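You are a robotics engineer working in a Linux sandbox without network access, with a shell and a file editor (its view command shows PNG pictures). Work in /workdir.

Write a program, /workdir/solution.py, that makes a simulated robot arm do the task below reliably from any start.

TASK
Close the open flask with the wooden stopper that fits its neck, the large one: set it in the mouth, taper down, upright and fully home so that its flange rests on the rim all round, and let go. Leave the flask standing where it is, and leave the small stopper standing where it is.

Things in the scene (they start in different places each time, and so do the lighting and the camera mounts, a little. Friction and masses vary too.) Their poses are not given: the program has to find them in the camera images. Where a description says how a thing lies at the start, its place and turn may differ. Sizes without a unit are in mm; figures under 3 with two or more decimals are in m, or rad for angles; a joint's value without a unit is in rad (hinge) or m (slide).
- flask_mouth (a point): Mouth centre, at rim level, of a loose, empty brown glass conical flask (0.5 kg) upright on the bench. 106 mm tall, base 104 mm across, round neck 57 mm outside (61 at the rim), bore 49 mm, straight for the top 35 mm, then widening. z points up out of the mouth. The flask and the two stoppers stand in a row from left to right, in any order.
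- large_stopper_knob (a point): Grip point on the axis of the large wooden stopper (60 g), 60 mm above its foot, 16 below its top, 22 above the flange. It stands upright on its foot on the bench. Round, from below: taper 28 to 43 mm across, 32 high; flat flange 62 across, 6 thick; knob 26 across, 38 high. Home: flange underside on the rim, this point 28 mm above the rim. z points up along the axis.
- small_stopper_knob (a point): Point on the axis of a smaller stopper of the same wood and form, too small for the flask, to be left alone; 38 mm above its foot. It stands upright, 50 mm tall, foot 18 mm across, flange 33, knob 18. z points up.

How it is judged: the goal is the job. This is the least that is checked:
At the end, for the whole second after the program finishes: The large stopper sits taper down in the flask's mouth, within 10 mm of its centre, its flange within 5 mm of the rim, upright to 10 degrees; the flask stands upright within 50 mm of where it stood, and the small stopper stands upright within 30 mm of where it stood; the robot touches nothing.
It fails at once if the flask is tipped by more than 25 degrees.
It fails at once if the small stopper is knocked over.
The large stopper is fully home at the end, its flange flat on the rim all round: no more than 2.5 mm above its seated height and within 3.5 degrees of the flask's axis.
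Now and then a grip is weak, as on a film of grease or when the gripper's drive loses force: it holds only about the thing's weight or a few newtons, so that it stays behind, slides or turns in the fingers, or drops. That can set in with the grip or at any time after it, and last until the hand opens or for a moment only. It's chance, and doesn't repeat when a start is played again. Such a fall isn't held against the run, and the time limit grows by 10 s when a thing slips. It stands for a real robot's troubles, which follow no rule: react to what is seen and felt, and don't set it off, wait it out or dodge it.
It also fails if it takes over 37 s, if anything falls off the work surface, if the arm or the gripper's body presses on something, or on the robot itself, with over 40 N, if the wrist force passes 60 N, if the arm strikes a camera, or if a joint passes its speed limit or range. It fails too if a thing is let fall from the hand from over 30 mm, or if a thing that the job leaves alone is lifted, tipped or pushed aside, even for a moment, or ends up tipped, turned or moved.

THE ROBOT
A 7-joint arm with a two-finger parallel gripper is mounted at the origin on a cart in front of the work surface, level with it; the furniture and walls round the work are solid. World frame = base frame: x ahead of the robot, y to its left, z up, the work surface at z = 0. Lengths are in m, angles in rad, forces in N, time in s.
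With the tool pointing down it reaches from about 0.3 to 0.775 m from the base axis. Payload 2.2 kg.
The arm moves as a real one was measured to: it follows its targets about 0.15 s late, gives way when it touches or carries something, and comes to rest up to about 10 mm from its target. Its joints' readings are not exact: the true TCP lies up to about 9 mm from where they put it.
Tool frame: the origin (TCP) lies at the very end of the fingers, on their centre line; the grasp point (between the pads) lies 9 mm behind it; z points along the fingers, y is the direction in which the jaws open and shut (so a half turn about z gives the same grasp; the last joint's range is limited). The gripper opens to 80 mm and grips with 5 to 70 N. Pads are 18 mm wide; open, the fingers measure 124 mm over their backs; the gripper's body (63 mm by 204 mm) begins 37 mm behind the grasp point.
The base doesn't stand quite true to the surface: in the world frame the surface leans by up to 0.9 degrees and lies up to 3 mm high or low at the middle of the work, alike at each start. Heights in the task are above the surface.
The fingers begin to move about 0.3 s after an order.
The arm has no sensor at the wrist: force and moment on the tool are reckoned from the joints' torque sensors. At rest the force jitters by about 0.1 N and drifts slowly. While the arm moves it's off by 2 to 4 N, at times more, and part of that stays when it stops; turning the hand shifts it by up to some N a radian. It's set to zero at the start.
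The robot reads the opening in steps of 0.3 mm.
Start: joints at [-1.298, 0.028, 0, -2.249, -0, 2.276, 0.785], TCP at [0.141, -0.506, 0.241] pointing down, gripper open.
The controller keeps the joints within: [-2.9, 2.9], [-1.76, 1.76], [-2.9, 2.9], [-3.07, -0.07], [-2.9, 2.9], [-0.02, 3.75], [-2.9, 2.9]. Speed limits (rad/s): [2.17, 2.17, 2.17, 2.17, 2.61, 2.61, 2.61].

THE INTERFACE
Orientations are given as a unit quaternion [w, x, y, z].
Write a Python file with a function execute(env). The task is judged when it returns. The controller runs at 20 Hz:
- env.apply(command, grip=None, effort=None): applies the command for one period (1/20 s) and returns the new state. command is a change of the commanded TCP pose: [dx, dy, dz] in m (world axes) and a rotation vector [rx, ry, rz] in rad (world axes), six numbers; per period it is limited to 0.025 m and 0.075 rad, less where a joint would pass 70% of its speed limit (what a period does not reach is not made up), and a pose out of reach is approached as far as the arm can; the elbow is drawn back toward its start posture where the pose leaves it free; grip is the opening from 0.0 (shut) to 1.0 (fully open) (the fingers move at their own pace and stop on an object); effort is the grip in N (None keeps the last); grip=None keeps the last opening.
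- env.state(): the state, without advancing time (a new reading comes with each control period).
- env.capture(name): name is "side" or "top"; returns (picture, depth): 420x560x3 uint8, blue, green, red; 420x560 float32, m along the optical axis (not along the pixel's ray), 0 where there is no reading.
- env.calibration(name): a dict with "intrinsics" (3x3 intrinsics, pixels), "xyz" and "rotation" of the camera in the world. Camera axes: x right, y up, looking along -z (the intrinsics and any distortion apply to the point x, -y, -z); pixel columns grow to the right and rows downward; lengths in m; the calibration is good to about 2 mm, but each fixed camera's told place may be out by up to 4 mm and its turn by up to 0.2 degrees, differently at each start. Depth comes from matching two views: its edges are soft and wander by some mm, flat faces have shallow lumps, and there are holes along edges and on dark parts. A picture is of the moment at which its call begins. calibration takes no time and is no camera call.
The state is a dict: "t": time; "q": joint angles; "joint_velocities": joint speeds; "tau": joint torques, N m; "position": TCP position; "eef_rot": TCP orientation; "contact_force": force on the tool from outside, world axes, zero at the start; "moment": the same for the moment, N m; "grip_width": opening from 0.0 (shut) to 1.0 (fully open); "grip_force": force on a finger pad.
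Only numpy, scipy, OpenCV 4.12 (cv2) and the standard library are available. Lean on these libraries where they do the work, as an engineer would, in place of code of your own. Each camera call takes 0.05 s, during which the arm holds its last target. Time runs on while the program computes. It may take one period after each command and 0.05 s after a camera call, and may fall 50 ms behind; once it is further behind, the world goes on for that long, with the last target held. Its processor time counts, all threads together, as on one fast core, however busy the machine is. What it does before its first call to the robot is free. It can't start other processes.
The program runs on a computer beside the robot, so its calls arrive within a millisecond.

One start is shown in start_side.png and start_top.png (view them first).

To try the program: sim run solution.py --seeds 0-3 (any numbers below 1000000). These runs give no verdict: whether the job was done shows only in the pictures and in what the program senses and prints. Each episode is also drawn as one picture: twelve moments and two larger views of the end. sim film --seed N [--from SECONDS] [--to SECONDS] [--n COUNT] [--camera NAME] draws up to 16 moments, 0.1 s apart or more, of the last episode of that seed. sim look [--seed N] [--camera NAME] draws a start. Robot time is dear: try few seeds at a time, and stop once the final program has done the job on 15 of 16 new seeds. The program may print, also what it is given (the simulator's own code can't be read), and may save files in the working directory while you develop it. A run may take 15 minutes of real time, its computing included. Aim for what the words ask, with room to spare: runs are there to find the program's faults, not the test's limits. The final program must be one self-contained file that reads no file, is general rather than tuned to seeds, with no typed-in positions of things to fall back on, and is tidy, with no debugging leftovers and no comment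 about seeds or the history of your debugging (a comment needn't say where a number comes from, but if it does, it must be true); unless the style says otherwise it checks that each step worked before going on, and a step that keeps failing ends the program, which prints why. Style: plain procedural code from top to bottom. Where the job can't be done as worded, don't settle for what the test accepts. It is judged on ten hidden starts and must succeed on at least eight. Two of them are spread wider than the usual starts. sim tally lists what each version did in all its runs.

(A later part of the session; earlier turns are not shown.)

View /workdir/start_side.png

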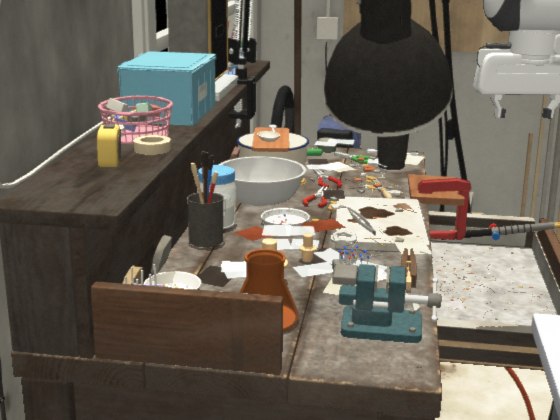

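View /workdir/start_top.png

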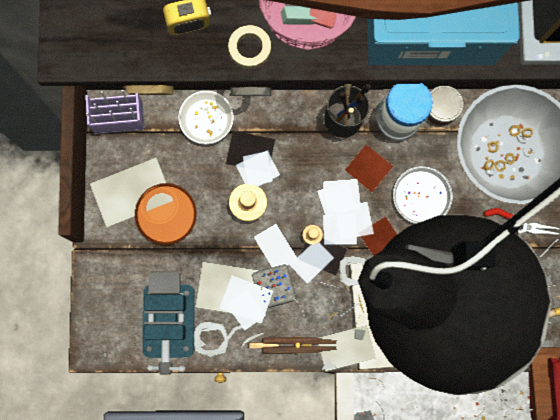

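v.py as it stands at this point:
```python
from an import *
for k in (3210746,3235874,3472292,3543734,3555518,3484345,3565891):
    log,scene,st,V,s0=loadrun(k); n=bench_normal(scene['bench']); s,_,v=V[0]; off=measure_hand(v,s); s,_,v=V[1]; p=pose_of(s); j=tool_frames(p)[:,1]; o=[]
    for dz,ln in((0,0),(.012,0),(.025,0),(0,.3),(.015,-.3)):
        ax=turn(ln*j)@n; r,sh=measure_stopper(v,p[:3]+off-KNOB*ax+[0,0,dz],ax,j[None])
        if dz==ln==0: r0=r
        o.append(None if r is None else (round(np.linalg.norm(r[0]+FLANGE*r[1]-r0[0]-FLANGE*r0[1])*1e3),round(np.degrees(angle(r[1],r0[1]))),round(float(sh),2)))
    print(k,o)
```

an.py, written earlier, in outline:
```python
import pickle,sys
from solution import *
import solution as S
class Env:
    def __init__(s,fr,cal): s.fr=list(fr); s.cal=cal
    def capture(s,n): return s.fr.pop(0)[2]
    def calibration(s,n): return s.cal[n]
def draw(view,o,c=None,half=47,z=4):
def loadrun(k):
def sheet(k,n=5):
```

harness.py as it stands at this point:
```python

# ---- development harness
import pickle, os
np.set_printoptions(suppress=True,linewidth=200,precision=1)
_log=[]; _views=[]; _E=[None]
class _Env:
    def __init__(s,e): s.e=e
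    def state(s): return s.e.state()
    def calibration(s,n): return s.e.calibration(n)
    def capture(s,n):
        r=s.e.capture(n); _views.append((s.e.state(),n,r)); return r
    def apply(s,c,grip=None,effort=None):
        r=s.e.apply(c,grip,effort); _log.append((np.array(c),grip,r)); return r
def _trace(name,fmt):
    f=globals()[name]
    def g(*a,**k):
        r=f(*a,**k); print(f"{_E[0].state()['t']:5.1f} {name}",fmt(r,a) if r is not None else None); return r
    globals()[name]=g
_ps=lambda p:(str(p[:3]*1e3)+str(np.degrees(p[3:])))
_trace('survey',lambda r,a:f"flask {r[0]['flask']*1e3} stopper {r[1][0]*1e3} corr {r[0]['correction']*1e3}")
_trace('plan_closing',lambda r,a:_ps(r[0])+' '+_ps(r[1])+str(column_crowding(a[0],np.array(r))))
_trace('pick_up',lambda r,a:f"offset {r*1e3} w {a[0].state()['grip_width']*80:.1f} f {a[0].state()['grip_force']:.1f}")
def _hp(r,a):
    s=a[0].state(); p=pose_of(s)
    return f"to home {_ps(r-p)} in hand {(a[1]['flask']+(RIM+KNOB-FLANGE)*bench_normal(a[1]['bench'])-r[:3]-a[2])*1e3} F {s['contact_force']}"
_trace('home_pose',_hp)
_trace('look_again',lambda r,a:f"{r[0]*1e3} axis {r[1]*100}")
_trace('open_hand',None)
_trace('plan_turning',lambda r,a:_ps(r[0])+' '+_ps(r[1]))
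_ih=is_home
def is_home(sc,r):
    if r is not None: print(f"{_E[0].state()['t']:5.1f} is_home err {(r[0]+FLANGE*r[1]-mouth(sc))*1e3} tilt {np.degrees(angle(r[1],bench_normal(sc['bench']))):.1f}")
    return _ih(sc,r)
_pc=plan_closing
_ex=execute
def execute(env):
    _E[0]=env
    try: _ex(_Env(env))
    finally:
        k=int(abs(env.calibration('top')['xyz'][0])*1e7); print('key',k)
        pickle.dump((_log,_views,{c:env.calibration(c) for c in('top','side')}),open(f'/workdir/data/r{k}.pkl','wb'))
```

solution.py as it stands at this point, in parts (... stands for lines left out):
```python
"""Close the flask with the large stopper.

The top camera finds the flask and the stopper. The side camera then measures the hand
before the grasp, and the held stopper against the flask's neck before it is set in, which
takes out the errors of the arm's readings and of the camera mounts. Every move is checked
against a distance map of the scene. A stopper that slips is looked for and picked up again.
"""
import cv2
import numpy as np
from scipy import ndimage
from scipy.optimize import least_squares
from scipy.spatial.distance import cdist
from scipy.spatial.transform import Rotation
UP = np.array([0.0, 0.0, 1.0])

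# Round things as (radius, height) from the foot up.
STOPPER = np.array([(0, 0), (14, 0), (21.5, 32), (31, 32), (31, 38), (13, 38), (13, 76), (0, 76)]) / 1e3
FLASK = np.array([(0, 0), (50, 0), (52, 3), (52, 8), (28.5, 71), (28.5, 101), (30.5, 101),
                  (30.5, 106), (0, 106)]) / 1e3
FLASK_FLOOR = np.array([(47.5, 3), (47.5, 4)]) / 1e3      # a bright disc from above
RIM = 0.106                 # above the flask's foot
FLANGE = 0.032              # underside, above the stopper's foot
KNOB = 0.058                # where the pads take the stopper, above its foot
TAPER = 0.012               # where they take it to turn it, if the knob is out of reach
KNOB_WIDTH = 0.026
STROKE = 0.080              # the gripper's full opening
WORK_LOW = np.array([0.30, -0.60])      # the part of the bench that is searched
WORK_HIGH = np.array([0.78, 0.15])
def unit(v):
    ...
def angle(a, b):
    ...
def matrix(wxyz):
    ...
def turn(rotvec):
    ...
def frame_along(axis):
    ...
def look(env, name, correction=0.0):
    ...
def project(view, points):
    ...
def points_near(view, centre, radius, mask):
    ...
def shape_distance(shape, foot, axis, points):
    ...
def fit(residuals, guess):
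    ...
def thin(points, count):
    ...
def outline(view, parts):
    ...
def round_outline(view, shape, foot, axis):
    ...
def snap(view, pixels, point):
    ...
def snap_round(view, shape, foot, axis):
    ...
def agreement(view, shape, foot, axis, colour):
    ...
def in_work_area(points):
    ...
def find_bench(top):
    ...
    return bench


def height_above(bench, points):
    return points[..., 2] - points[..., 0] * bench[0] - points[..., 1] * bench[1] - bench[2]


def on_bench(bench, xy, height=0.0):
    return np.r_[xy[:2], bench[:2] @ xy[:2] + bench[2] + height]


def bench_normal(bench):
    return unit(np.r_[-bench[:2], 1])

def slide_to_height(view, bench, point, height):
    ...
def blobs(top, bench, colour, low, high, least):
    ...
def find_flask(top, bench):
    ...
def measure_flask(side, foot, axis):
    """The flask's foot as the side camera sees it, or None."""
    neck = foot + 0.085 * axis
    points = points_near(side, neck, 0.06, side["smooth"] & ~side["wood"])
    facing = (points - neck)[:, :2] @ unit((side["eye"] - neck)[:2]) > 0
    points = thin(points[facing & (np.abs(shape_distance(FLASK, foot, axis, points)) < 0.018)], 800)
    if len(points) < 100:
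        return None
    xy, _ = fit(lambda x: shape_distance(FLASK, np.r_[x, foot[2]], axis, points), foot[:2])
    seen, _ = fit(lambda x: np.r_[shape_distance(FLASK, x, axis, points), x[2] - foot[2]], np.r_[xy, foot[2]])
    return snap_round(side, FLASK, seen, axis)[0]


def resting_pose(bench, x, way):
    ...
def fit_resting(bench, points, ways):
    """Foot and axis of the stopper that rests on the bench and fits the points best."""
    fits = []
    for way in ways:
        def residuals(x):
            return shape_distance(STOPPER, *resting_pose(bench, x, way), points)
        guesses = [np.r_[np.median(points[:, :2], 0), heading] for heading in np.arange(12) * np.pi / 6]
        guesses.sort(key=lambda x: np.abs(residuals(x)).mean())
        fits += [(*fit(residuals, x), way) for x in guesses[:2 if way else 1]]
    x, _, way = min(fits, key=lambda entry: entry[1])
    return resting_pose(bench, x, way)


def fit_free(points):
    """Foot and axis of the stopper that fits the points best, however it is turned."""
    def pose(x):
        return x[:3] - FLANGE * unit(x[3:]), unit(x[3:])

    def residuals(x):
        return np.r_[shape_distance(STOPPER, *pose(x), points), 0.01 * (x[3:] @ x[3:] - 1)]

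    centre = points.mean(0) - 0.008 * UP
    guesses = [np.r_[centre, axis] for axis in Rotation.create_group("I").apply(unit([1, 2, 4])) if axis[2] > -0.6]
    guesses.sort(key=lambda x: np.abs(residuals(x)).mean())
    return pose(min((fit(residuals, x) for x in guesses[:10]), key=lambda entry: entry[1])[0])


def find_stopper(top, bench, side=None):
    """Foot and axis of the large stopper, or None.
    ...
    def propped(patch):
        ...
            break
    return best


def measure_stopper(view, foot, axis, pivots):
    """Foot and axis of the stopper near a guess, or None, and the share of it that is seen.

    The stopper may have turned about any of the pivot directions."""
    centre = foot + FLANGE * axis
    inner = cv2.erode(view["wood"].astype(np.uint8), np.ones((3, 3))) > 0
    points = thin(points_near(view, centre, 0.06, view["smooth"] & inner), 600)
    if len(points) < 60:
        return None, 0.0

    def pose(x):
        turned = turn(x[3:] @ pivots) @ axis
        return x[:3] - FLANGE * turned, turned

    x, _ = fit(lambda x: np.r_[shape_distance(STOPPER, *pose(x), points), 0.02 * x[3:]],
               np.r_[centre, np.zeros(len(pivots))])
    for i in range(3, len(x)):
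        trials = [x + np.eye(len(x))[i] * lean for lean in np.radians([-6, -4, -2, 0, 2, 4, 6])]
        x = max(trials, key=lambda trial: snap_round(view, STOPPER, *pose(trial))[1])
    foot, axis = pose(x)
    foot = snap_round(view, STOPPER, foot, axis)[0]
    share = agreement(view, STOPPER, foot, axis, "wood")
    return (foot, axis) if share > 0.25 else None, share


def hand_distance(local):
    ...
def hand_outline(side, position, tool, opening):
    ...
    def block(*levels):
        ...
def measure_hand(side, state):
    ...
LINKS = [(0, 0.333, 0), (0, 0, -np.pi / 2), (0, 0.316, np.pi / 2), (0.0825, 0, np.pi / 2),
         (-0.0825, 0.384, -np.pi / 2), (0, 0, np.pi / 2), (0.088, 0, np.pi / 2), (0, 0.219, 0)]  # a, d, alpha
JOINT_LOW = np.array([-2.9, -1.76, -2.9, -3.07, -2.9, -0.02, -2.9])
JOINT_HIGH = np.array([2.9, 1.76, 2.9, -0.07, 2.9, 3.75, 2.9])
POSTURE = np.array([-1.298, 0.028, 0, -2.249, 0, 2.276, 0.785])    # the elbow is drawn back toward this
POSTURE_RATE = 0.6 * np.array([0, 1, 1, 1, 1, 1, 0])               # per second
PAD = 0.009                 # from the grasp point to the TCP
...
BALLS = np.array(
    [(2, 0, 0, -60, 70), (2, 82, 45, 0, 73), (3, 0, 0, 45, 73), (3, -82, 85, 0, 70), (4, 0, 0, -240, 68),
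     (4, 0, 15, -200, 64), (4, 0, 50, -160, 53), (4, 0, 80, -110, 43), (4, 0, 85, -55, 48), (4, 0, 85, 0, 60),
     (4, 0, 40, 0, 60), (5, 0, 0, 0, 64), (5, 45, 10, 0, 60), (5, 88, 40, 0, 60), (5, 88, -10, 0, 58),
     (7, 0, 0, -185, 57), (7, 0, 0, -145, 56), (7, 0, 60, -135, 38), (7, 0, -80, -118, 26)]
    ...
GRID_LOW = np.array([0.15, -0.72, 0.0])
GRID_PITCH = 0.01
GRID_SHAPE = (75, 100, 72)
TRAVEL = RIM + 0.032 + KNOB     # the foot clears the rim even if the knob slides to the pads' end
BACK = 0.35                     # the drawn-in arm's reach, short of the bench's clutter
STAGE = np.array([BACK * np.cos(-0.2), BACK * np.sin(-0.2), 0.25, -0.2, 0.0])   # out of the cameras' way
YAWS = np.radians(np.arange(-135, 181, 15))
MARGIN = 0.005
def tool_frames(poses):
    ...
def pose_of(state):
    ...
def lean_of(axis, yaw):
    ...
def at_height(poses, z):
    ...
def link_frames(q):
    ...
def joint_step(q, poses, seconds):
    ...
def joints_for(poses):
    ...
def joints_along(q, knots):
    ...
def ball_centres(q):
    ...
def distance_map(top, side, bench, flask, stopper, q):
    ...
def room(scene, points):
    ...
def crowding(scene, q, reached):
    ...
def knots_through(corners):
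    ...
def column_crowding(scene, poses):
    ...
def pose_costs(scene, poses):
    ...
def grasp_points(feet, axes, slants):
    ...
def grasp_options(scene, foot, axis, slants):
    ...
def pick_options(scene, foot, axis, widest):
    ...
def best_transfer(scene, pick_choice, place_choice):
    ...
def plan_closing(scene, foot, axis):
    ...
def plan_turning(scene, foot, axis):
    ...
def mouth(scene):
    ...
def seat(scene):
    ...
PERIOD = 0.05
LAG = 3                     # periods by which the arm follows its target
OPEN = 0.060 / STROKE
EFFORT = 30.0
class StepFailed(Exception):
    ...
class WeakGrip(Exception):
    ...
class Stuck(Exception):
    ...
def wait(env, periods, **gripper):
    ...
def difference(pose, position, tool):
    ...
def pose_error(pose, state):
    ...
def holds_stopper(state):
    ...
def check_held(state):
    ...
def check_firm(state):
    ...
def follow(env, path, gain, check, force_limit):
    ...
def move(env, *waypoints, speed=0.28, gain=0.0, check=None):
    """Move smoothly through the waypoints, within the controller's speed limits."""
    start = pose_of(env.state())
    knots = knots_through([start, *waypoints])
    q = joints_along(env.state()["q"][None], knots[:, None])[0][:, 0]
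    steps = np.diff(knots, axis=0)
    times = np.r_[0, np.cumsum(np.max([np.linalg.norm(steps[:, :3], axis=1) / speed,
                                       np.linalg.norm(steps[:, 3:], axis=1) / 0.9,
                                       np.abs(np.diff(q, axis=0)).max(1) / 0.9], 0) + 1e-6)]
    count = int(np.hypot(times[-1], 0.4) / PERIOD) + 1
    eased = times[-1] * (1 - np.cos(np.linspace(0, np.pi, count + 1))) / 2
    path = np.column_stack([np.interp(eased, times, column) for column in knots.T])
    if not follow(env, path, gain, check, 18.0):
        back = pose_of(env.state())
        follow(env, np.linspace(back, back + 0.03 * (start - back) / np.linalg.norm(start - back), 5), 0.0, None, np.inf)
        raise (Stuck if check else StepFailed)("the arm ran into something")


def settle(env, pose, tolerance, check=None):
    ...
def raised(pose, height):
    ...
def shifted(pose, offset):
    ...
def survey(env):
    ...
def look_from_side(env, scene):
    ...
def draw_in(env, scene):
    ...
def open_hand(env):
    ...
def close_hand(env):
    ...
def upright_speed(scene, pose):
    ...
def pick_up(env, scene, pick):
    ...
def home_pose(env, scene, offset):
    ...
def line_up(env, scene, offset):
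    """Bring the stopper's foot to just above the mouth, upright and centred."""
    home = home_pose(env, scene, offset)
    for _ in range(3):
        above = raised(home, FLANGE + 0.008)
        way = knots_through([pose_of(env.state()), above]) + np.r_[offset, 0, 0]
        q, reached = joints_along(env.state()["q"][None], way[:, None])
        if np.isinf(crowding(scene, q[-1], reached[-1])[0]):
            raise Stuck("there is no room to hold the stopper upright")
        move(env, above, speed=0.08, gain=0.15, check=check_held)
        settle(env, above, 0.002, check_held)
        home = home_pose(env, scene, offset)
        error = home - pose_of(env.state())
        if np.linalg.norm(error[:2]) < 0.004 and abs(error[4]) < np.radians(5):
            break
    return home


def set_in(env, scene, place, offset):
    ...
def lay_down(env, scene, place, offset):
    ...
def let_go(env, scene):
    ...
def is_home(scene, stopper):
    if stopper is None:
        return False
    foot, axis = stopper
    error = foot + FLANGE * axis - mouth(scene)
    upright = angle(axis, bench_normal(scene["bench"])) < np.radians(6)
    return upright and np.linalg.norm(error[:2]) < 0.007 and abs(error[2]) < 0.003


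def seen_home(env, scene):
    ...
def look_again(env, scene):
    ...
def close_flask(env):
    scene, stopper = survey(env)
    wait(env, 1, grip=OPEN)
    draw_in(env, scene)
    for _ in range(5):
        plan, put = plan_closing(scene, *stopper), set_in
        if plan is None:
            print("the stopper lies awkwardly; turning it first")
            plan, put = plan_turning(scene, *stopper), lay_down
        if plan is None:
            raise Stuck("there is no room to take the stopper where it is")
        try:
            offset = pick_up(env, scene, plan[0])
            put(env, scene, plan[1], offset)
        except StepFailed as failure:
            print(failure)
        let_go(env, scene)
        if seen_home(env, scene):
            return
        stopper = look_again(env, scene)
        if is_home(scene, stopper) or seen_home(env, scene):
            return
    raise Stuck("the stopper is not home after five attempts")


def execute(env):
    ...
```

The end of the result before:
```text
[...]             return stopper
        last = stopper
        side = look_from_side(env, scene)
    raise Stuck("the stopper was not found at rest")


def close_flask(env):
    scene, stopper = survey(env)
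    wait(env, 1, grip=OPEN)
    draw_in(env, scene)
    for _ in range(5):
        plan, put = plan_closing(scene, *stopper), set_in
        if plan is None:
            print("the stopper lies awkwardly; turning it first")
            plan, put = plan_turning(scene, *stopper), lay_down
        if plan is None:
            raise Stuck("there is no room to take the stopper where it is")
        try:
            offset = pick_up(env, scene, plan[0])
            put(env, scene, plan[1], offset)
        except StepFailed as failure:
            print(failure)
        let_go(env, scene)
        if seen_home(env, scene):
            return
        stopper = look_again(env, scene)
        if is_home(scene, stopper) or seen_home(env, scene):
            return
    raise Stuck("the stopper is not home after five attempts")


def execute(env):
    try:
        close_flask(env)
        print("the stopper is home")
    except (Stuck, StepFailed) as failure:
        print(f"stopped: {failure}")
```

```bash
cd /workdir; python3 - <<'E'
s=open('solution.py').read()
def rep(a,b):
    global s
    assert s.count(a)==1,a
    s=s.replace(a,b)
rep('''    x, _ = fit(lambda x: np.r_[shape_distance(STOPPER, *pose(x), points), 0.02 * x[3:]],
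               np.r_[centre, np.zeros(len(pivots))])
''','''    def residuals(x):
        return np.r_[shape_distance(STOPPER, *pose(x), points), 0.02 * x[3:]]

    guesses = [np.r_[centre - slide * axis, np.zeros(len(pivots))] for slide in (0, 0.008, 0.016, 0.024)]
    x, _ = fit(residuals, min(guesses, key=lambda x: np.abs(residuals(x)).mean()))
''')
rep("The stopper may have turned about any","The stopper may have slid down its axis, and turned about any")
rep('''    home = home_pose(env, scene, offset)
    for _ in range(3):''','''    home = home_pose(env, scene, offset)
    for _ in range(4):''')
rep('''np.radians(5):
            break
    return home
''','''np.radians(5):
            return home
    raise Stuck("the stopper can't be lined up with the mouth")
''')
rep('''Every move is checked
against a distance map of the scene. A stopper that slips is looked for and picked up again.''','''Routes are rehearsed
against a distance map of the scene. A stopper that slips is looked for and picked up again.''')
rep('''        follow(env, np.linspace(back, back + 0.03 * (start - back) / np.linalg.norm(start - back), 5), 0.0, None, np.inf)
''','''        follow(env, np.linspace(back, back + 0.03 * unit(start - back), 5), 0.0, None, np.inf)
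''')
rep('''def on_bench(bench, xy, height=0.0):
    return np.r_[xy[:2], bench[:2] @ xy[:2] + bench[2] + height]''','''def on_bench(bench, xy):
    return np.r_[xy[:2], bench[:2] @ xy[:2] + bench[2]]''')
open('solution.py','w').write(s)
E
python3 v.py | head -1
sed -i 's/pickle.dump((_log,_views,/pickle.dump((_log,_views[:36],/' harness.py
cat > cock.py <<'E'

_si=set_in; _n=[0]
def set_in(env,scene,place,offset):
    if _n[0]: return _si(env,scene,place,offset)
    _n[0]=1
    p=shifted(at_height(place,scene['travel']-.018),-offset); h=np.array([np.cos(p[3]),np.sin(p[3]),0])
    p[4]-=.9; p[:3]-=.04*h
    move(env,at_height(p,scene['travel']),speed=.22); move(env,raised(p,-.02)); raise StepFailed('forced cocked release')
E
cat solution.py harness.py cock.py > devcock.py; sim run devcock.py --seeds 30,37
```

```text
3210746 [(0, 0, 0.62), (0, 0, 0.62), (0, 0, 0.62), (0, 0, 0.62), (0, 0, 0.62)]
seed 30: ran (14.86 s, 0.11 s of it while the program computed)
  peaks (forces smoothed over 0.04 s; joint_speed as a share of its limit): {'wrist_N': 2.84, 'joint_speed': 0.58}
  printed:
      0.4 survey flask [ 589.9 -121.     1.5] stopper [ 464.4 -233.1    1.2] corr [-7.3 -5.3 -1.7]
      2.5 plan_closing [ 464.4 -233.3   59.2][15. -0.] [ 589.9 -121.3  133.5][0. 0.][0.  0.6]
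      8.5 pick_up offset [-3.   3.3 -1.6] w 25.2 f 30.0
    forced cocked release
     12.8 open_hand None
     13.6 is_home err [-1.2  2.3  1.7] tilt 1.7
    the stopper is home
    key 3210746
seed 37: ran (27.54 s, 0.24 s of it while the program computed)
  peaks (forces smoothed over 0.04 s; joint_speed as a share of its limit): {'wrist_N': 2.85, 'joint_speed': 0.61}
  printed:
      0.4 survey flask [ 625.7 -198.4    7. ] stopper [539.1 -98.5   7.7] corr [-1.6  3.3  1.7]
      2.5 plan_closing [539.1 -98.9  65.7][0. 0.] [ 625.7 -198.9  139. ][0. 0.][0.  1.8]
    the grip went weak, so the stopper was put back
     11.2 open_hand None
     14.2 look_again [529.3 -95.3   7.7] axis [  0.   -0.6 100. ]
     14.2 is_home err [-96.4 103.6 -73.3] tilt 0.0
     14.3 plan_closing [529.3 -95.6  65.7][0. 0.] [ 625.7 -198.9  139. ][0. 0.][0.  1.8]
     21.1 pick_up offset [ 0.4  7.  -0.2] w 25.2 f 30.0
    forced cocked release
     25.4 open_hand None
     26.2 is_home err [ 3.6  2.5 -0.8] tilt 2.9
    the stopper is home
    key 3565891
seed 30 drawn, picture: /workdir/pics/film_45_30.png
seed 37 drawn, picture: /workdir/pics/film_45_37.png
2 run
```

```bash
cd /workdir; cat > cock.py <<'E'

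_si=set_in; _n=[0]
def set_in(env,scene,place,offset):
    if _n[0]: return _si(env,scene,place,offset)
    _n[0]=1
    p=shifted(at_height(place,scene['travel']),-offset); p[0]-=.021
    move(env,p,speed=.22); raise StepFailed('forced drop on the rim')
E
cat solution.py harness.py cock.py > devcock.py; sim run devcock.py --seeds 30,31,33
```

```text
seed 30: ran (31.27 s, 0.52 s of it while the program computed)
  peaks (forces smoothed over 0.04 s; joint_speed as a share of its limit): {'wrist_N': 4.91, 'joint_speed': 0.6}
  printed:
      0.3 survey flask [ 589.9 -121.     1.5] stopper [ 464.4 -233.1    1.2] corr [-7.3 -5.3 -1.7]
      2.5 plan_closing [ 464.4 -233.3   59.2][15. -0.] [ 589.9 -121.3  133.5][0. 0.][0.  0.6]
      8.4 pick_up offset [-3.3  3.6 -1.3] w 25.2 f 30.0
    forced drop on the rim
     10.1 open_hand None
     10.2 is_home err [-15.9  39.6  23. ] tilt 38.3
     11.8 look_again [550.  -38.4  14.2] axis [-72.  -51.2  46.9]
     11.8 is_home err [-63.   66.7 -78.3] tilt 61.9
     12.0 plan_closing [508.2 -68.   41.4][20.4 -1.2] [ 589.9 -121.3  133.5][105.  60.][8.6 0.7]
     20.4 pick_up offset [-5.8  2.7 -2. ] w 27.4 f 26.6
     23.1 home_pose to home [  8.5  -1.1 -65.2][-0.1 -3.5] in hand [-4.3  0.4 -2.7] F [-0.5 -0.2  0.6]
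     24.2 home_pose to home [ -0.5   1.5 -41. ][0.8 5.5] in hand [-6.  -1.1 -1.6] F [-1.1  0.1 -0.6]
     25.4 home_pose to home [ -1.4   4.8 -43.6][0.1 5.2] in hand [-5.5 -5.1 -0.1] F [ 0.1 -0.1 -0.4]
     26.6 home_pose to home [ -1.8   1.4 -40.3][-0.  -0.2] in hand [-5.3 -4.8 -2. ] F [ 0.7  1.  -1. ]
     29.0 open_hand None
     29.9 is_home err [4.2 1.  2.1] tilt 1.6
    the stopper is home
    key 3210746
seed 31: ran (25.84 s, 0.69 s of it while the program computed)
  peaks (forces smoothed over 0.04 s; joint_speed as a share of its limit): {'wrist_N': 5.62, 'joint_speed': 0.6}
  printed:
      0.3 survey flask [ 483.9 -245.1   -1.7] stopper [ 611.7 -318.5   -1.9] corr [ 8.2  3.2 -4.6]
      2.5 plan_closing [ 611.6 -318.8   56.1][15.  -0.2] [ 483.8 -245.6  130.3][15.  0.][0.  1.7]
      8.5 pick_up offset [ 7.1  7.2 -4. ] w 25.2 f 29.9
    forced drop on the rim
     10.3 open_hand None
     10.4 is_home err [-30.1  -5.1   0.9] tilt 35.0
     12.2 look_again [ 455.1 -246.1  104.8] axis [ 3.9 -1.7 99.9]
     12.2 is_home err [-27.4  -0.8  32.5] tilt 2.4
     12.3 is_home err [-28.2  -4.   -0.2] tilt 37.2
     12.4 plan_closing [ 457.4 -247.1  162.7][30.   1.4] [ 483.8 -245.6  130.3][15.  0.][0.2 1.7]
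     17.9 pick_up offset [ 5.2  5.  -4.5] w 25.2 f 29.9
     18.8 home_pose to home [  8.4  -4.6 -68.9][ 0.4 -0. ] in hand [-1.6  2.8  2. ] F [-3.6  0.1  0.1]
     20.8 home_pose to home [  1.5  -0.4 -42.8][-0.   3.9] in hand [-2.5  2.6  2.9] F [-2.2 -0.7 -0.8]
     23.5 open_hand None
     24.5 is_home err [ 1.9 -3.2  0.8] tilt 1.1
    the stopper is home
    key 3235874
seed 33: ran (26.63 s, 1.08 s of it while the program computed)
  peaks (forces smoothed over 0.04 s; joint_speed as a share of its limit): {'wrist_N': 4.88, 'joint_speed': 0.63}
  printed:
      0.4 survey flask [ 592.2 -163.5    4.1] stopper [ 487.9 -270.9    3.7] corr [ 2.6 -0.8  4.6]
      2.5 plan_closing [ 488.  -271.1   61.7][45.  -0.1] [ 592.2 -163.8  136.1][45.  0.][0.1 2.4]
      8.5 pick_up offset [ 0.8  5.9 -0.4] w 25.2 f 30.0
    forced drop on the rim
     10.0 open_hand None
     10.1 is_home err [-22.   30.5  23.3] tilt 57.5
     12.7 look_again [ 565.9 -160.9  110.7] axis [  2.2   1.2 100. ]
     12.7 is_home err [-25.6   3.4  32.6] tilt 1.6
     12.8 is_home err [-7.4 17.2  5.7] tilt 43.7
     12.9 plan_closing [ 567.2 -160.2  168.6][0.  1.3] [ 592.2 -163.8  136.1][0. 0.][0.  2.6]
     18.5 pick_up offset [-1.9  6.7 -0.2] w 25.2 f 29.9
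     19.4 home_pose to home [  6.9  -3.8 -64.2][ 0.  -0.1] in hand [-0.9  2.3 -0.6] F [-1.3 -1.1  0. ]
     21.4 home_pose to home [  0.9   1.2 -41.1][-0.   0.1] in hand [-1.5  1.8 -0.4] F [-0.5 -2.5 -1.4]
     24.3 open_hand None
     25.3 is_home err [ 0.5 -0.6 -0.4] tilt 1.6
    the stopper is home
    key 3543734
seed 30 drawn, picture: /workdir/pics/film_48_30.png
seed 31 drawn, picture: /workdir/pics/film_48_31.png
seed 33 drawn, picture: /workdir/pics/film_48_33.png
3 run
```

```bash
cd /workdir; python3 - <<'E'
s=open('solution.py').read()
a='''        if is_home(scene, stopper) or seen_home(env, scene):
            return
'''
assert a in s
s=s.replace(a,a+'''        scene["travel"] = max(scene["travel"], stopper[0][2] + KNOB + 0.05)     # it may be perched on the rim
''')
open('solution.py','w').write(s)
E
sim run solution.py --seeds 100-107; sim run solution.py --seeds 108-115
```

```text
seed 100: ran (30.32 s, 0.88 s of it while the program computed)
  peaks (forces smoothed over 0.04 s; joint_speed as a share of its limit): {'wrist_N': 5.61, 'joint_speed': 0.62}
  printed:
    the stopper is home
seed 101: ran (16.53 s, 0.18 s of it while the program computed)
  peaks (forces smoothed over 0.04 s; joint_speed as a share of its limit): {'wrist_N': 5.14, 'joint_speed': 0.61}
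  printed:
    the stopper is home
seed 102: ran (16.09 s, 0.14 s of it while the program computed)
  peaks (forces smoothed over 0.04 s; joint_speed as a share of its limit): {'wrist_N': 2.85, 'joint_speed': 0.64}
  printed:
    the stopper is home
seed 103: ran (25.47 s, 0.17 s of it while the program computed)
  peaks (forces smoothed over 0.04 s; joint_speed as a share of its limit): {'wrist_N': 4.85, 'joint_speed': 0.62}
  printed:
    the grip went weak, so the stopper was put back
    the stopper is home
seed 104: ran (15.27 s, 0.17 s of it while the program computed)
  peaks (forces smoothed over 0.04 s; joint_speed as a share of its limit): {'wrist_N': 2.85, 'joint_speed': 0.64}
  printed:
    the stopper is home
seed 105: ran (16.2 s, 0.1 s of it while the program computed)
  peaks (forces smoothed over 0.04 s; joint_speed as a share of its limit): {'wrist_N': 2.85, 'joint_speed': 0.6}
  printed:
    the stopper is home
seed 106: ran (16.86 s, 0.16 s of it while the program computed)
  peaks (forces smoothed over 0.04 s; joint_speed as a share of its limit): {'wrist_N': 2.85, 'joint_speed': 0.54}
  printed:
    the stopper is home
seed 107: ran (15.45 s, 0.1 s of it while the program computed)
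  peaks (forces smoothed over 0.04 s; joint_speed as a share of its limit): {'wrist_N': 3.94, 'joint_speed': 0.51}
  printed:
    the stopper is home
seed 100 drawn, picture: /workdir/pics/film_56_100.png
seed 101 drawn, picture: /workdir/pics/film_56_101.png
seed 102 drawn, picture: /workdir/pics/film_56_102.png
seed 103 drawn, picture: /workdir/pics/film_56_103.png
seed 104 drawn, picture: /workdir/pics/film_56_104.png
seed 105 drawn, picture: /workdir/pics/film_56_105.png
seed 106 drawn, picture: /workdir/pics/film_56_106.png
seed 107 drawn, picture: /workdir/pics/film_56_107.png
8 run
seed 108: ran (16.6 s, 0.1 s of it while the program computed)
  peaks (forces smoothed over 0.04 s; joint_speed as a share of its limit): {'wrist_N': 3.29, 'joint_speed': 0.56}
  printed:
    the stopper is home
seed 109: ran (7.55 s, 0.1 s of it while the program computed)
  peaks (forces smoothed over 0.04 s; joint_speed as a share of its limit): {'wrist_N': 2.85, 'joint_speed': 0.62}
  printed:
    the hand was not seen
    stopped: the flask is no longer seen
seed 110: ran (15.87 s, 0.12 s of it while the program computed)
  peaks (forces smoothed over 0.04 s; joint_speed as a share of its limit): {'wrist_N': 2.85, 'joint_speed': 0.59}
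  printed:
    the stopper is home
seed 111: ran (16.62 s, 0.12 s of it while the program computed)
  peaks (forces smoothed over 0.04 s; joint_speed as a share of its limit): {'wrist_N': 2.84, 'joint_speed': 0.51}
  printed:
    the stopper is home
seed 112: ran (16.4 s)
  peaks (forces smoothed over 0.04 s; joint_speed as a share of its limit): {'wrist_N': 2.85, 'joint_speed': 0.58}
  printed:
    the stopper is home
seed 113: ran (16.7 s, 0.05 s of it while the program computed)
  peaks (forces smoothed over 0.04 s; joint_speed as a share of its limit): {'wrist_N': 2.97, 'joint_speed': 0.58}
  printed:
    the stopper is home
seed 114: ran (16.35 s, 0.1 s of it while the program computed)
  peaks (forces smoothed over 0.04 s; joint_speed as a share of its limit): {'wrist_N': 3.77, 'joint_speed': 0.53}
  printed:
    the stopper is home
seed 115: ran (25.7 s, 0.2 s of it while the program computed)
  peaks (forces smoothed over 0.04 s; joint_speed as a share of its limit): {'wrist_N': 2.86, 'joint_speed': 0.62}
  printed:
    the grip went weak, so the stopper was put back
    the stopper is home
seed 108 drawn, picture: /workdir/pics/film_64_108.png
seed 109 drawn, picture: /workdir/pics/film_64_109.png
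seed 110 drawn, picture: /workdir/pics/film_64_110.png
seed 111 drawn, picture: /workdir/pics/film_64_111.png
seed 112 drawn, picture: /workdir/pics/film_64_112.png
seed 113 drawn, picture: /workdir/pics/film_64_113.png
seed 114 drawn, picture: /workdir/pics/film_64_114.png
seed 115 drawn, picture: /workdir/pics/film_64_115.png
8 run
```

View /workdir/pics/film_64_109.png

View /workdir/pics/film_56_100.png

```bash
cd /workdir; cp solution.py v1.py; cat solution.py harness.py > dev.py; sim run dev.py --seeds 100,109
```

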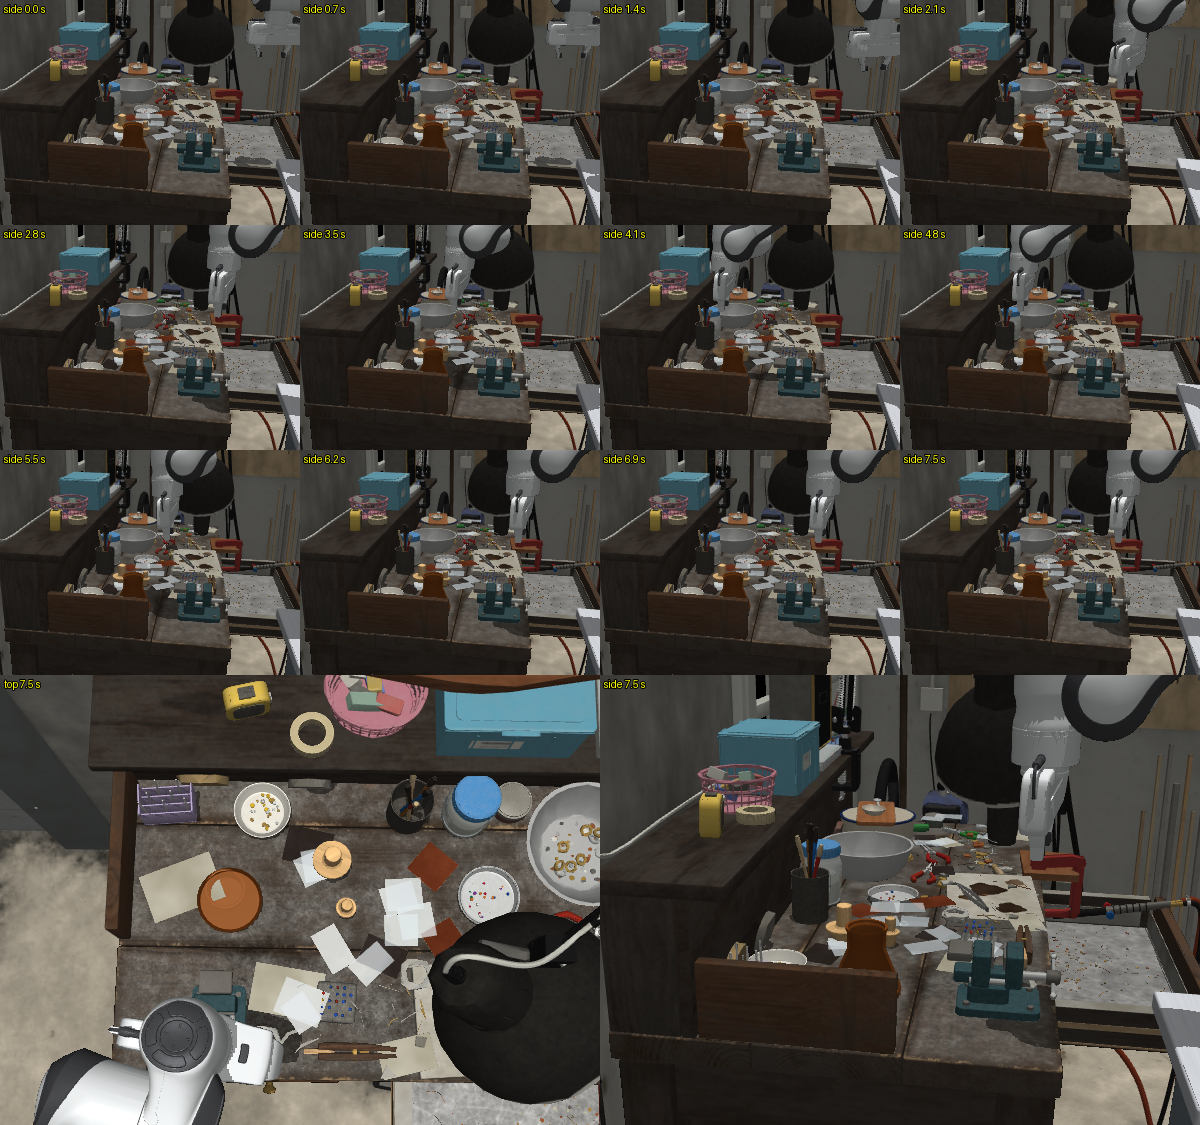

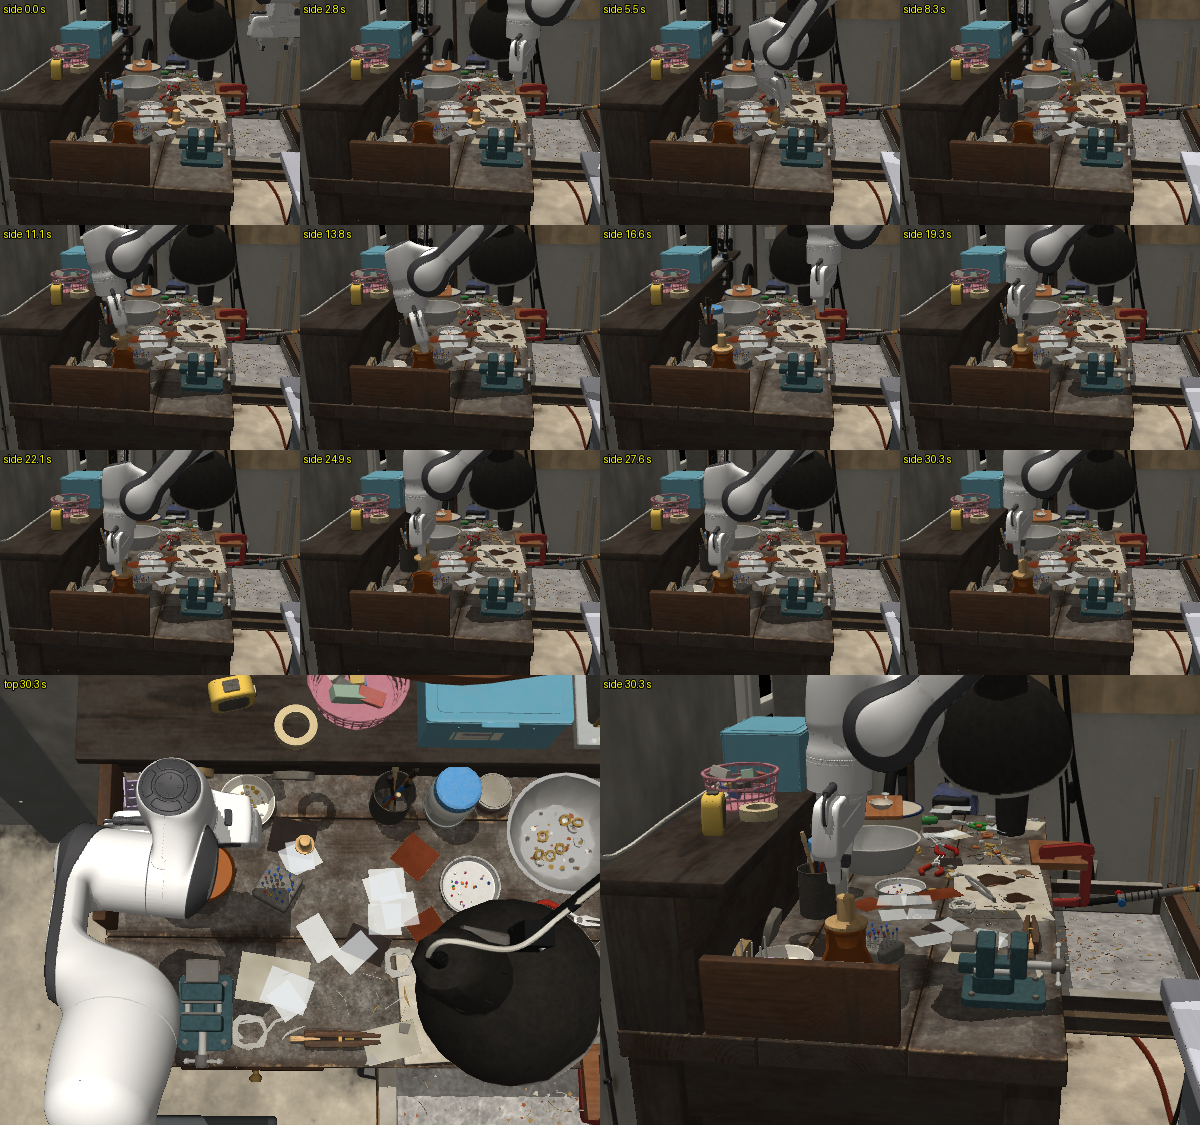

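```text
seed 100: ran (16.01 s, 0.11 s of it while the program computed)
  peaks (forces smoothed over 0.04 s; joint_speed as a share of its limit): {'wrist_N': 4.95, 'joint_speed': 0.59}
  printed:
      0.4 survey flask [609.5 -57.7   2.8] stopper [ 474.1 -279.9    2.6] corr [-4.4 -3.1  5.1]
      2.5 plan_closing [ 474.1 -280.    60.6][30. 12.] [609.6 -57.8 134.8][15. 12.][0.  0.6]
      8.3 pick_up offset [-0.5  0.5  0.9] w 25.2 f 30.0
     10.0 home_pose to home [  6.7  -3.2 -65. ][ 0.2 -0. ] in hand [-1.9  1.6  1.1] F [ 0.   2.3 -0.2]
     11.1 home_pose to home [ -2.2  -3.  -41.2][-0.2  0.3] in hand [-2.6  4.7  1.8] F [ 0.2  3.2 -0.3]
     13.7 open_hand None
     14.7 is_home err [ 0.5 -1.8  2.8] tilt 0.4
    the stopper is home
    key 3222027
seed 109: ran (16.5 s, 0.05 s of it while the program computed)
  peaks (forces smoothed over 0.04 s; joint_speed as a share of its limit): {'wrist_N': 2.85, 'joint_speed': 0.6}
  printed:
      0.3 survey flask [577.9 -82.8  -1.4] stopper [ 640.9 -244.2   -1.5] corr [ 0.  -8.8 -0.4]
      2.5 plan_closing [ 640.9 -244.2   56.5][ 0. -0.] [577.9 -82.8 130.6][0. 0.][0.9 1.5]
      8.6 pick_up offset [-3.2  1.5 -4.6] w 25.2 f 30.0
      9.9 home_pose to home [  4.4  -3.7 -64.4][0.1 0.1] in hand [-2.9  1.7  2.1] F [ 1.2 -2.  -0.1]
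     11.8 home_pose to home [ -0.3   0.2 -39.2][-0.1 -0.2] in hand [-3.1  1.7  2. ] F [ 1.2 -2.3 -0.1]
     14.3 open_hand None
     15.2 is_home err [ 0.8 -2.3  1. ] tilt 1.1
    the stopper is home
    key 3328335
seed 100 drawn, picture: /workdir/pics/film_66_100.png
seed 109 drawn, picture: /workdir/pics/film_66_109.png
2 run
```

```bash
cd /workdir; cat > tf.py <<'E'
from an import *
import glob
rng=np.random.default_rng(0); ims=[]
for f in sorted(glob.glob('data/r*.pkl')):
    try: log,views,cal=pickle.load(open(f,'rb'))
    except Exception: continue
    top=look(Env(views[:2],cal),'top'); b=find_bench(top); fl=find_flask(top,b); n=bench_normal(b); R=[]
    for pair in((2,3),(4,5),(2,4),(3,5)):
        side=look(Env([views[i] for i in pair],cal),'side')
        if not R: c0=measure_flask(side,fl,n)
        for _ in range(6):
            r=measure_flask(side,c0+rng.uniform(-.011,.011,3),n); R.append(np.full(3,9.) if r is None else r-fl)
    R=np.array(R)*1e3; m=np.median(R,0); print(f[6:-4],fl*1e3,m,'spread',np.abs(R-m).max(0),'bad',(np.abs(R-m).max(1)>2.5).sum())
    if f[6:-4] in('3328335','3222027','3210746','3241702','3384921'): ims.append(draw(side,round_outline(side,FLASK,fl+m/1e3,n),project(side,fl+m/1e3+[0,0,.085]),half=31,z=6))
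cv2.imwrite('pics/z.png',np.hstack(ims))
E
python3 tf.py
```

View /workdir/pics/z.png

```text
3210746 [ 589.9 -121.     1.5] [7.2 5.1 3.8] spread [0.3 0.5 2.5] bad 0
3222027 [609.5 -57.7   2.8] [ 4.4  3.  -5.1] spread [0.2 0.6 2.2] bad 0
3235874 [ 483.9 -245.1   -1.7] [-8.2 -3.8  4.6] spread [0.3 0.7 0.7] bad 0
3241702 [ 542.  -114.8    1.8] [ 2.5 -1.3  2. ] spread [0.2 0.5 0.9] bad 0
3287497 [ 479.1 -184.6    0.8] [2.2 0.9 0.8] spread [ 0.5 53.1  2.2] bad 1
3298569 [ 612.3 -264.4   -1. ] [ 4.7 -5.2  0.3] spread [ 8.8 52.7  3.9] bad 1
3318263 [ 538.3 -246.5    2.4] [13.8 -2.2 -0.1] spread [0.2 0.4 0.3] bad 0
3322280 [ 562.  -347.3    5.6] [-1.7 -0.3 -5.1] spread [0.3 1.1 1.7] bad 0
3328335 [577.9 -82.8  -1.4] [0.1 9.2 1. ] spread [0.3 0.6 0.6] bad 0
3354724 [ 542.8 -260.6    3.2] [ 1.9 -1.3 -1.1] spread [0.2 1.2 1.7] bad 0
3358337 [ 590.7 -203.5   -3.8] [0.2 3.3 6.2] spread [0.2 1.7 1.2] bad 0
3370104 [ 590.  -263.2    0.9] [ 0.1  3.1 -0.5] spread [ 9.2 50.8  4.6] bad 1
3384921 [569.2 -66.1   1.1] [-3.4  6.3  2.8] spread [0.4 0.8 1.4] bad 0
3422891 [ 648.4 -233.     0.2] [-0.7  4.3  0.7] spread [0.3 0.7 0.7] bad 0
3472292 [ 496.8 -236.9    4.7] [ 1.  -2.9 -5.9] spread [0.3 0.5 1.1] bad 0
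3484345 [ 552.3 -161.3    6.4] [-0.6  0.2 -6.6] spread [0.2 0.4 0.3] bad 0
3516352 [ 559.7 -271.4   -0.5] [ 0.5 -3.8  5. ] spread [0.3 0.7 0.3] bad 0
3524730 [ 586.7 -132.3    7.3] [-6.9 -5.4 -9.1] spread [0.3 0.8 1.9] bad 0
3528729 [ 569.4 -211.6   -0.7] [ 4.1 -6.3  5.8] spread [0.2 0.7 0.3] bad 0
3536081 [ 598.5 -133.3    6.6] [-3.8 -1.8 -4.2] spread [0.3 1.4 1.1] bad 0
3542571 [ 621.6 -247.6    3.4] [-0.3  2.1  2. ] spread [0.4 0.6 0.6] bad 0
3543734 [ 592.2 -163.5    4.1] [-2.7  0.5 -4.7] spread [0.3 1.1 0.5] bad 0
3555518 [ 550.6 -312.4    1.3] [-2.4  4.6  1.5] spread [0.5 0.7 1.9] bad 0
3565891 [ 625.7 -198.4    7. ] [ 1.7 -3.3 -1.9] spread [0.3 0.7 0.5] bad 0
3571425 [ 600.3 -196.1    7.6] [-0.3  3.3 -5.1] spread [0.3 0.4 0.5] bad 0
3598022 [ 477.5 -249.     4.9] [5.3 3.8 0.6] spread [0.3 0.9 0.9] bad 0
```

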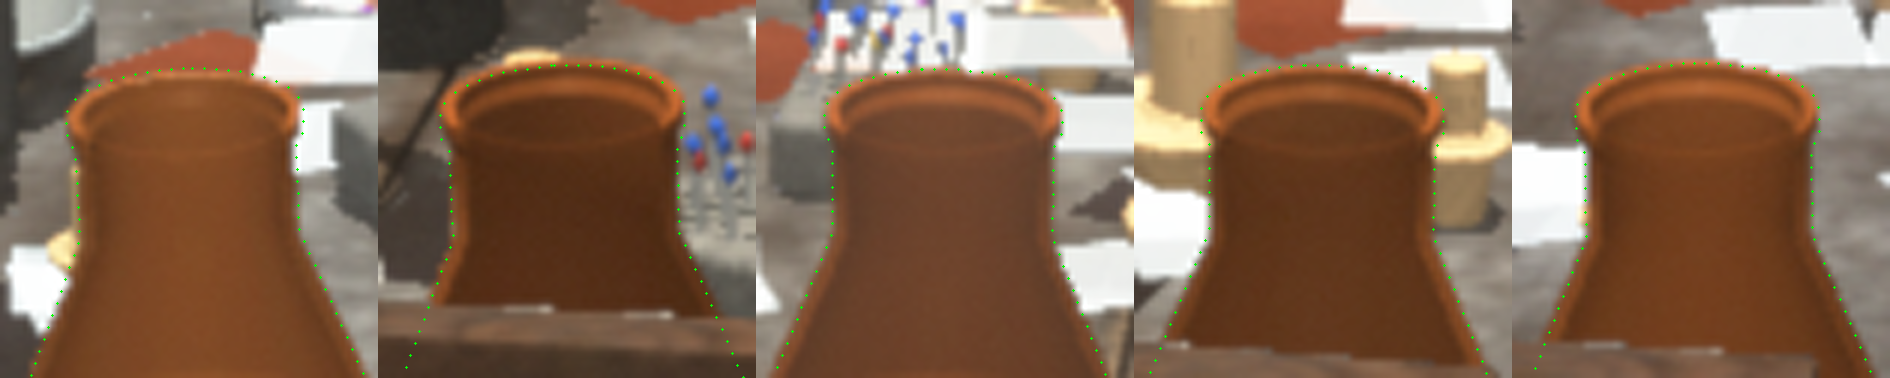

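```bash
cd /workdir; python3 - <<'E'
s=open('solution.py').read()
def rep(a,b):
    global s
    assert s.count(a)==1,a
    s=s.replace(a,b)
i=s.index("def fit(");j=s.index("def thin(")
s=s[:i]+'''def fit(residuals, guess, lengths=3):
    """Robust least squares on residuals in metres; returns the parameters and the cost.

    The first parameters are lengths, the others angles. The first steps are kept short, so
    that the fit stays with the nearest minimum."""
    scale = np.where(np.arange(len(guess)) < lengths, 0.003, 0.1)
    result = least_squares(lambda x: residuals(guess + scale * x) / 0.003, np.zeros(len(guess)),
                           loss="cauchy", ftol=1e-3, max_nfev=20)
    return guess + scale * result.x, result.cost


'''+s[j:]
rep("fits += [(*fit(residuals, x), way)","fits += [(*fit(residuals, x, 2), way)")
rep("RIM = 0.106 ","FLASK_BORE = np.array([(24.5, 105), (24.5, 106)]) / 1e3\nRIM = 0.106 ")
rep('''    return snap_round(side, FLASK, seen, axis)[0]
''','''    if np.linalg.norm(seen - foot) > 0.03 or np.median(np.abs(shape_distance(FLASK, seen, axis, points))) > 0.003:
        return None
    return snap(side, np.vstack([round_outline(side, shape, seen, axis) for shape in (FLASK, FLASK_BORE)]), seen)[0]
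''')
rep("abs(error[2]) < 0.003","abs(error[2]) < 0.004")
open('solution.py','w').write(s)
E
python3 tf.py; cat > v.py <<'E'
from an import *
import glob,v1
for f in sorted(glob.glob('data/r*.pkl')):
    try: log,scene,st,V,s0=loadrun(f[6:-4])
    except Exception as e: print(f,repr(e)); continue
    n=bench_normal(scene['bench']); s,_,v=V[0]; off=measure_hand(v,s); o=f"{f[6:-4]} hand-old {(off-v1.measure_hand(v,s))*1e3}"
    tops=[x[2] for x in V if x[1]=='top' and abs(pose_of(x[0])[0]-.343)<.02]
    if tops:
        a,b=find_stopper(tops[0],scene['bench'],s0),v1.find_stopper(tops[0],scene['bench'],s0); o+=f" refind {(a[0]-b[0])*1e3} {np.degrees(angle(a[1],b[1])):.0f}"
    r,sh=measure_stopper(V[-1][2],seat(scene),UP,np.eye(3)[:2])
    if r: o+=f" end {(r[0]+FLANGE*r[1]-mouth(scene))*1e3} {np.degrees(angle(r[1],n)):.1f}"
    if V[1][0]['grip_force']>5:
        s,_,v=V[1]; p=pose_of(s); j=tool_frames(p)[:,1]; R=[]
        for dz,ln in((0,0),(.025,0),(0,.3),(.015,-.3)):
            ax=turn(ln*j)@n; r,_=measure_stopper(v,p[:3]+off-KNOB*ax+[0,0,dz],ax,j[None]); R.append(np.r_[(r[0]+FLANGE*r[1])*1e3,np.degrees(lean_of(r[1],p[3]))])
        o+=f" held spread {np.ptp(R,axis=0)}"
    print(o)
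E
python3 v.py
```

```text
3210746 [ 589.9 -121.     1.5] [7.3 5.  3.6] spread [0.3 0.9 0.4] bad 0
3222027 [609.5 -57.7   2.8] [ 4.8  2.3 -3. ] spread [0.6 1.  2.7] bad 4
3235874 [ 483.9 -245.1   -1.7] [-8.2 -4.1  5.5] spread [0.3 0.6 0.5] bad 0
3241702 [ 542.  -114.8    1.8] [ 2.7 -1.6  2.6] spread [0.2 0.4 0.4] bad 0
3287497 [ 479.1 -184.6    0.8] [2.2 1.  0.3] spread [0.3 0.6 2.9] bad 4
3298569 [ 612.3 -264.4   -1. ] [ 4.7 -5.4  0.8] spread [0.3 0.4 0.4] bad 0
3318263 [ 538.3 -246.5    2.4] [13.9 -2.4  0.4] spread [0.2 0.4 0.4] bad 0
3322280 [ 562.  -347.3    5.6] [-1.8 -0.5 -4.7] spread [0.3 1.2 1.1] bad 0
3328335 [577.9 -82.8  -1.4] [0.1 9.  1.7] spread [0.4 0.5 0.5] bad 0
3354724 [ 542.8 -260.6    3.2] [ 1.9 -1.6 -0.5] spread [0.3 1.4 1.5] bad 0
3358337 [ 590.7 -203.5   -3.8] [0.2 3.3 6.5] spread [0.3 1.6 0.7] bad 0
3370104 [ 590.  -263.2    0.9] [ 0.1  2.9 -0.1] spread [0.3 1.1 0.6] bad 0
3384921 [569.2 -66.1   1.1] [-3.1  6.   3.9] spread [0.7 0.9 2.3] bad 0
3422891 [ 648.4 -233.     0.2] [-0.7  4.2  0.7] spread [0.3 0.7 0.8] bad 0
3472292 [ 496.8 -236.9    4.7] [ 1.  -3.4 -5. ] spread [0.2 0.7 0.4] bad 0
3484345 [ 552.3 -161.7    6.3] [-0.6  0.5 -6.2] spread [0.2 0.4 0.4] bad 0
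3516352 [ 559.7 -271.4   -0.5] [ 1.1 -4.1  5.9] spread [0.8 0.8 1.8] bad 0
3524730 [ 586.7 -132.2    7.3] [-6.8 -5.9 -7.5] spread [0.3 1.  0.7] bad 0
3528729 [ 569.4 -211.6   -0.7] [ 4.2 -6.7  6.5] spread [0.2 0.5 0.4] bad 0
3536081 [ 598.5 -133.3    6.6] [-3.8 -2.3 -3.4] spread [0.3 1.5 0.9] bad 0
3542571 [ 621.6 -247.6    3.4] [-0.2  1.8  2.5] spread [0.3 0.5 0.4] bad 0
3543734 [ 592.2 -163.5    4.1] [-2.7  0.4 -4.5] spread [0.3 1.  0.6] bad 0
3555518 [ 550.6 -312.4    1.3] [-2.3  4.3  1.9] spread [0.3 0.9 1. ] bad 0
3565891 [ 625.7 -198.4    7. ] [ 1.7 -3.3 -1.9] spread [0.3 0.7 0.5] bad 0
3571425 [ 600.3 -196.1    7.6] [-0.3  3.2 -4.6] spread [0.3 0.5 0.5] bad 0
3598022 [ 477.5 -249.     4.9] [5.2 3.5 0.9] spread [0.4 1.  1. ] bad 0
3210746 hand-old [-0.  0.  0.] refind [-0.  0.  0.] 0
3222027 hand-old [-0.  0. -0.] end [-0.1 -1.   0.6] 0.5 held spread [0.  0.  0.  0.1]
3235874 hand-old [ 0.  0. -0.] refind [ 0.  0. -0.] 0 end [ 1.9 -2.8 -0.4] 1.1
3241702 hand-old [ 0.4  0.1 -0. ] refind [-0.  -0.1 -0. ] 0 end [ 0.6 -0.5 -0.2] 0.3
3287497 hand-old [ 0.  -0.2  0.4] refind [0.1 0.1 0. ] 0 end [ 0.7 -1.   2.8] 1.7
3298569 hand-old [ 0.  0. -0.] end [-0.5  0.7  0.3] 0.5 held spread [0.5 1.  0.8 2. ]
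3318263 hand-old [ 0. -0. -0.] end [ 1.2 -3.6  0.3] 2.3 held spread [0.8 0.4 0.1 1.9]
3322280 hand-old [-0.3 -0.  -0. ] end [ 0.1 -1.4 -2. ] 0.5 held spread [0.3 0.3 0.4 1.3]
3328335 hand-old [0. 0. 0.] end [ 0.4 -2.   0.3] 1.3 held spread [0.3 0.1 0.  0.6]
data/r3341726.pkl UnpicklingError('pickle data was truncated')
3354724 hand-old [-0.  0.  0.] end [ 1.3 -1.8 -1.4] 1.2 held spread [0.1 0.1 0.2 1.8]
3358337 hand-old [-0.  -0.  -0.1] refind [0. 0. 0.] 0
3370104 hand-old [-0.  0. -0.] refind [ 0. -0. -0.] 0 end [-0.2 -1.2  1. ] 3.4
3384921 hand-old [-0.  0. -0.] end [ 0.2 -2.2 -0.5] 1.4 held spread [0.2 0.1 0.4 0.4]
3422891 hand-old [ 0.   0.  -0.1] end [-0.9 -1.9 -0.8] 1.4 held spread [0.1 0.9 0.4 1.1]
3472292 hand-old [-0.  0.  0.] end [ 1.  -2.4  0.6] 2.8 held spread [0.1 0.1 0.2 0.1]
3484345 hand-old [ 0.4  0.1 -0. ] end [-1.   0.3 -0.3] 0.4 held spread [0.2 0.6 0.2 1.1]
3516352 hand-old [ 0. -0.  0.] end [ 0.4 -0.   0.4] 1.1 held spread [0.1 1.3 0.3 2.7]
3524730 hand-old [-0. -0.  0.] refind [-0.  0.  0.] 0 end [ 1.7 -3.4 -1.2] 2.3
3528729 hand-old [ 0.  -0.  -0.1] refind [ 0.  0. -0.] 0
3536081 hand-old [ 0.  0. -0.] end [-1.  -0.1  0.1] 3.3 held spread [0.3 0.5 0.2 0.4]
3542571 hand-old [-0.  0. -0.] end [ 0.9 -3.4 -0.8] 2.3 held spread [0.1 0.  0.  0.3]
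3543734 hand-old [-0. -0.  0.] refind [-0.1  0.1  0. ] 0 end [ 0.5 -0.4 -0.7] 1.6
3555518 hand-old [ 0.  0. -0.] end [-0.  -2.1 -0.5] 1.0 held spread [0.  0.  0.  0.1]
3565891 hand-old [-0. -0. -0.] refind [-0.4 -0.  -0. ] 0 end [ 3.6  2.5 -0.8] 3.0
3571425 hand-old [-0.  0.  0.] refind [0. 0. 0.] 0 end [-0.2 -4.2  7.3] 39.9
3598022 hand-old [ 0. -0.  0.] end [-0.5 -1.4 -0.3] 0.7 held spread [0.4 0.2 0.4 1.9]
```

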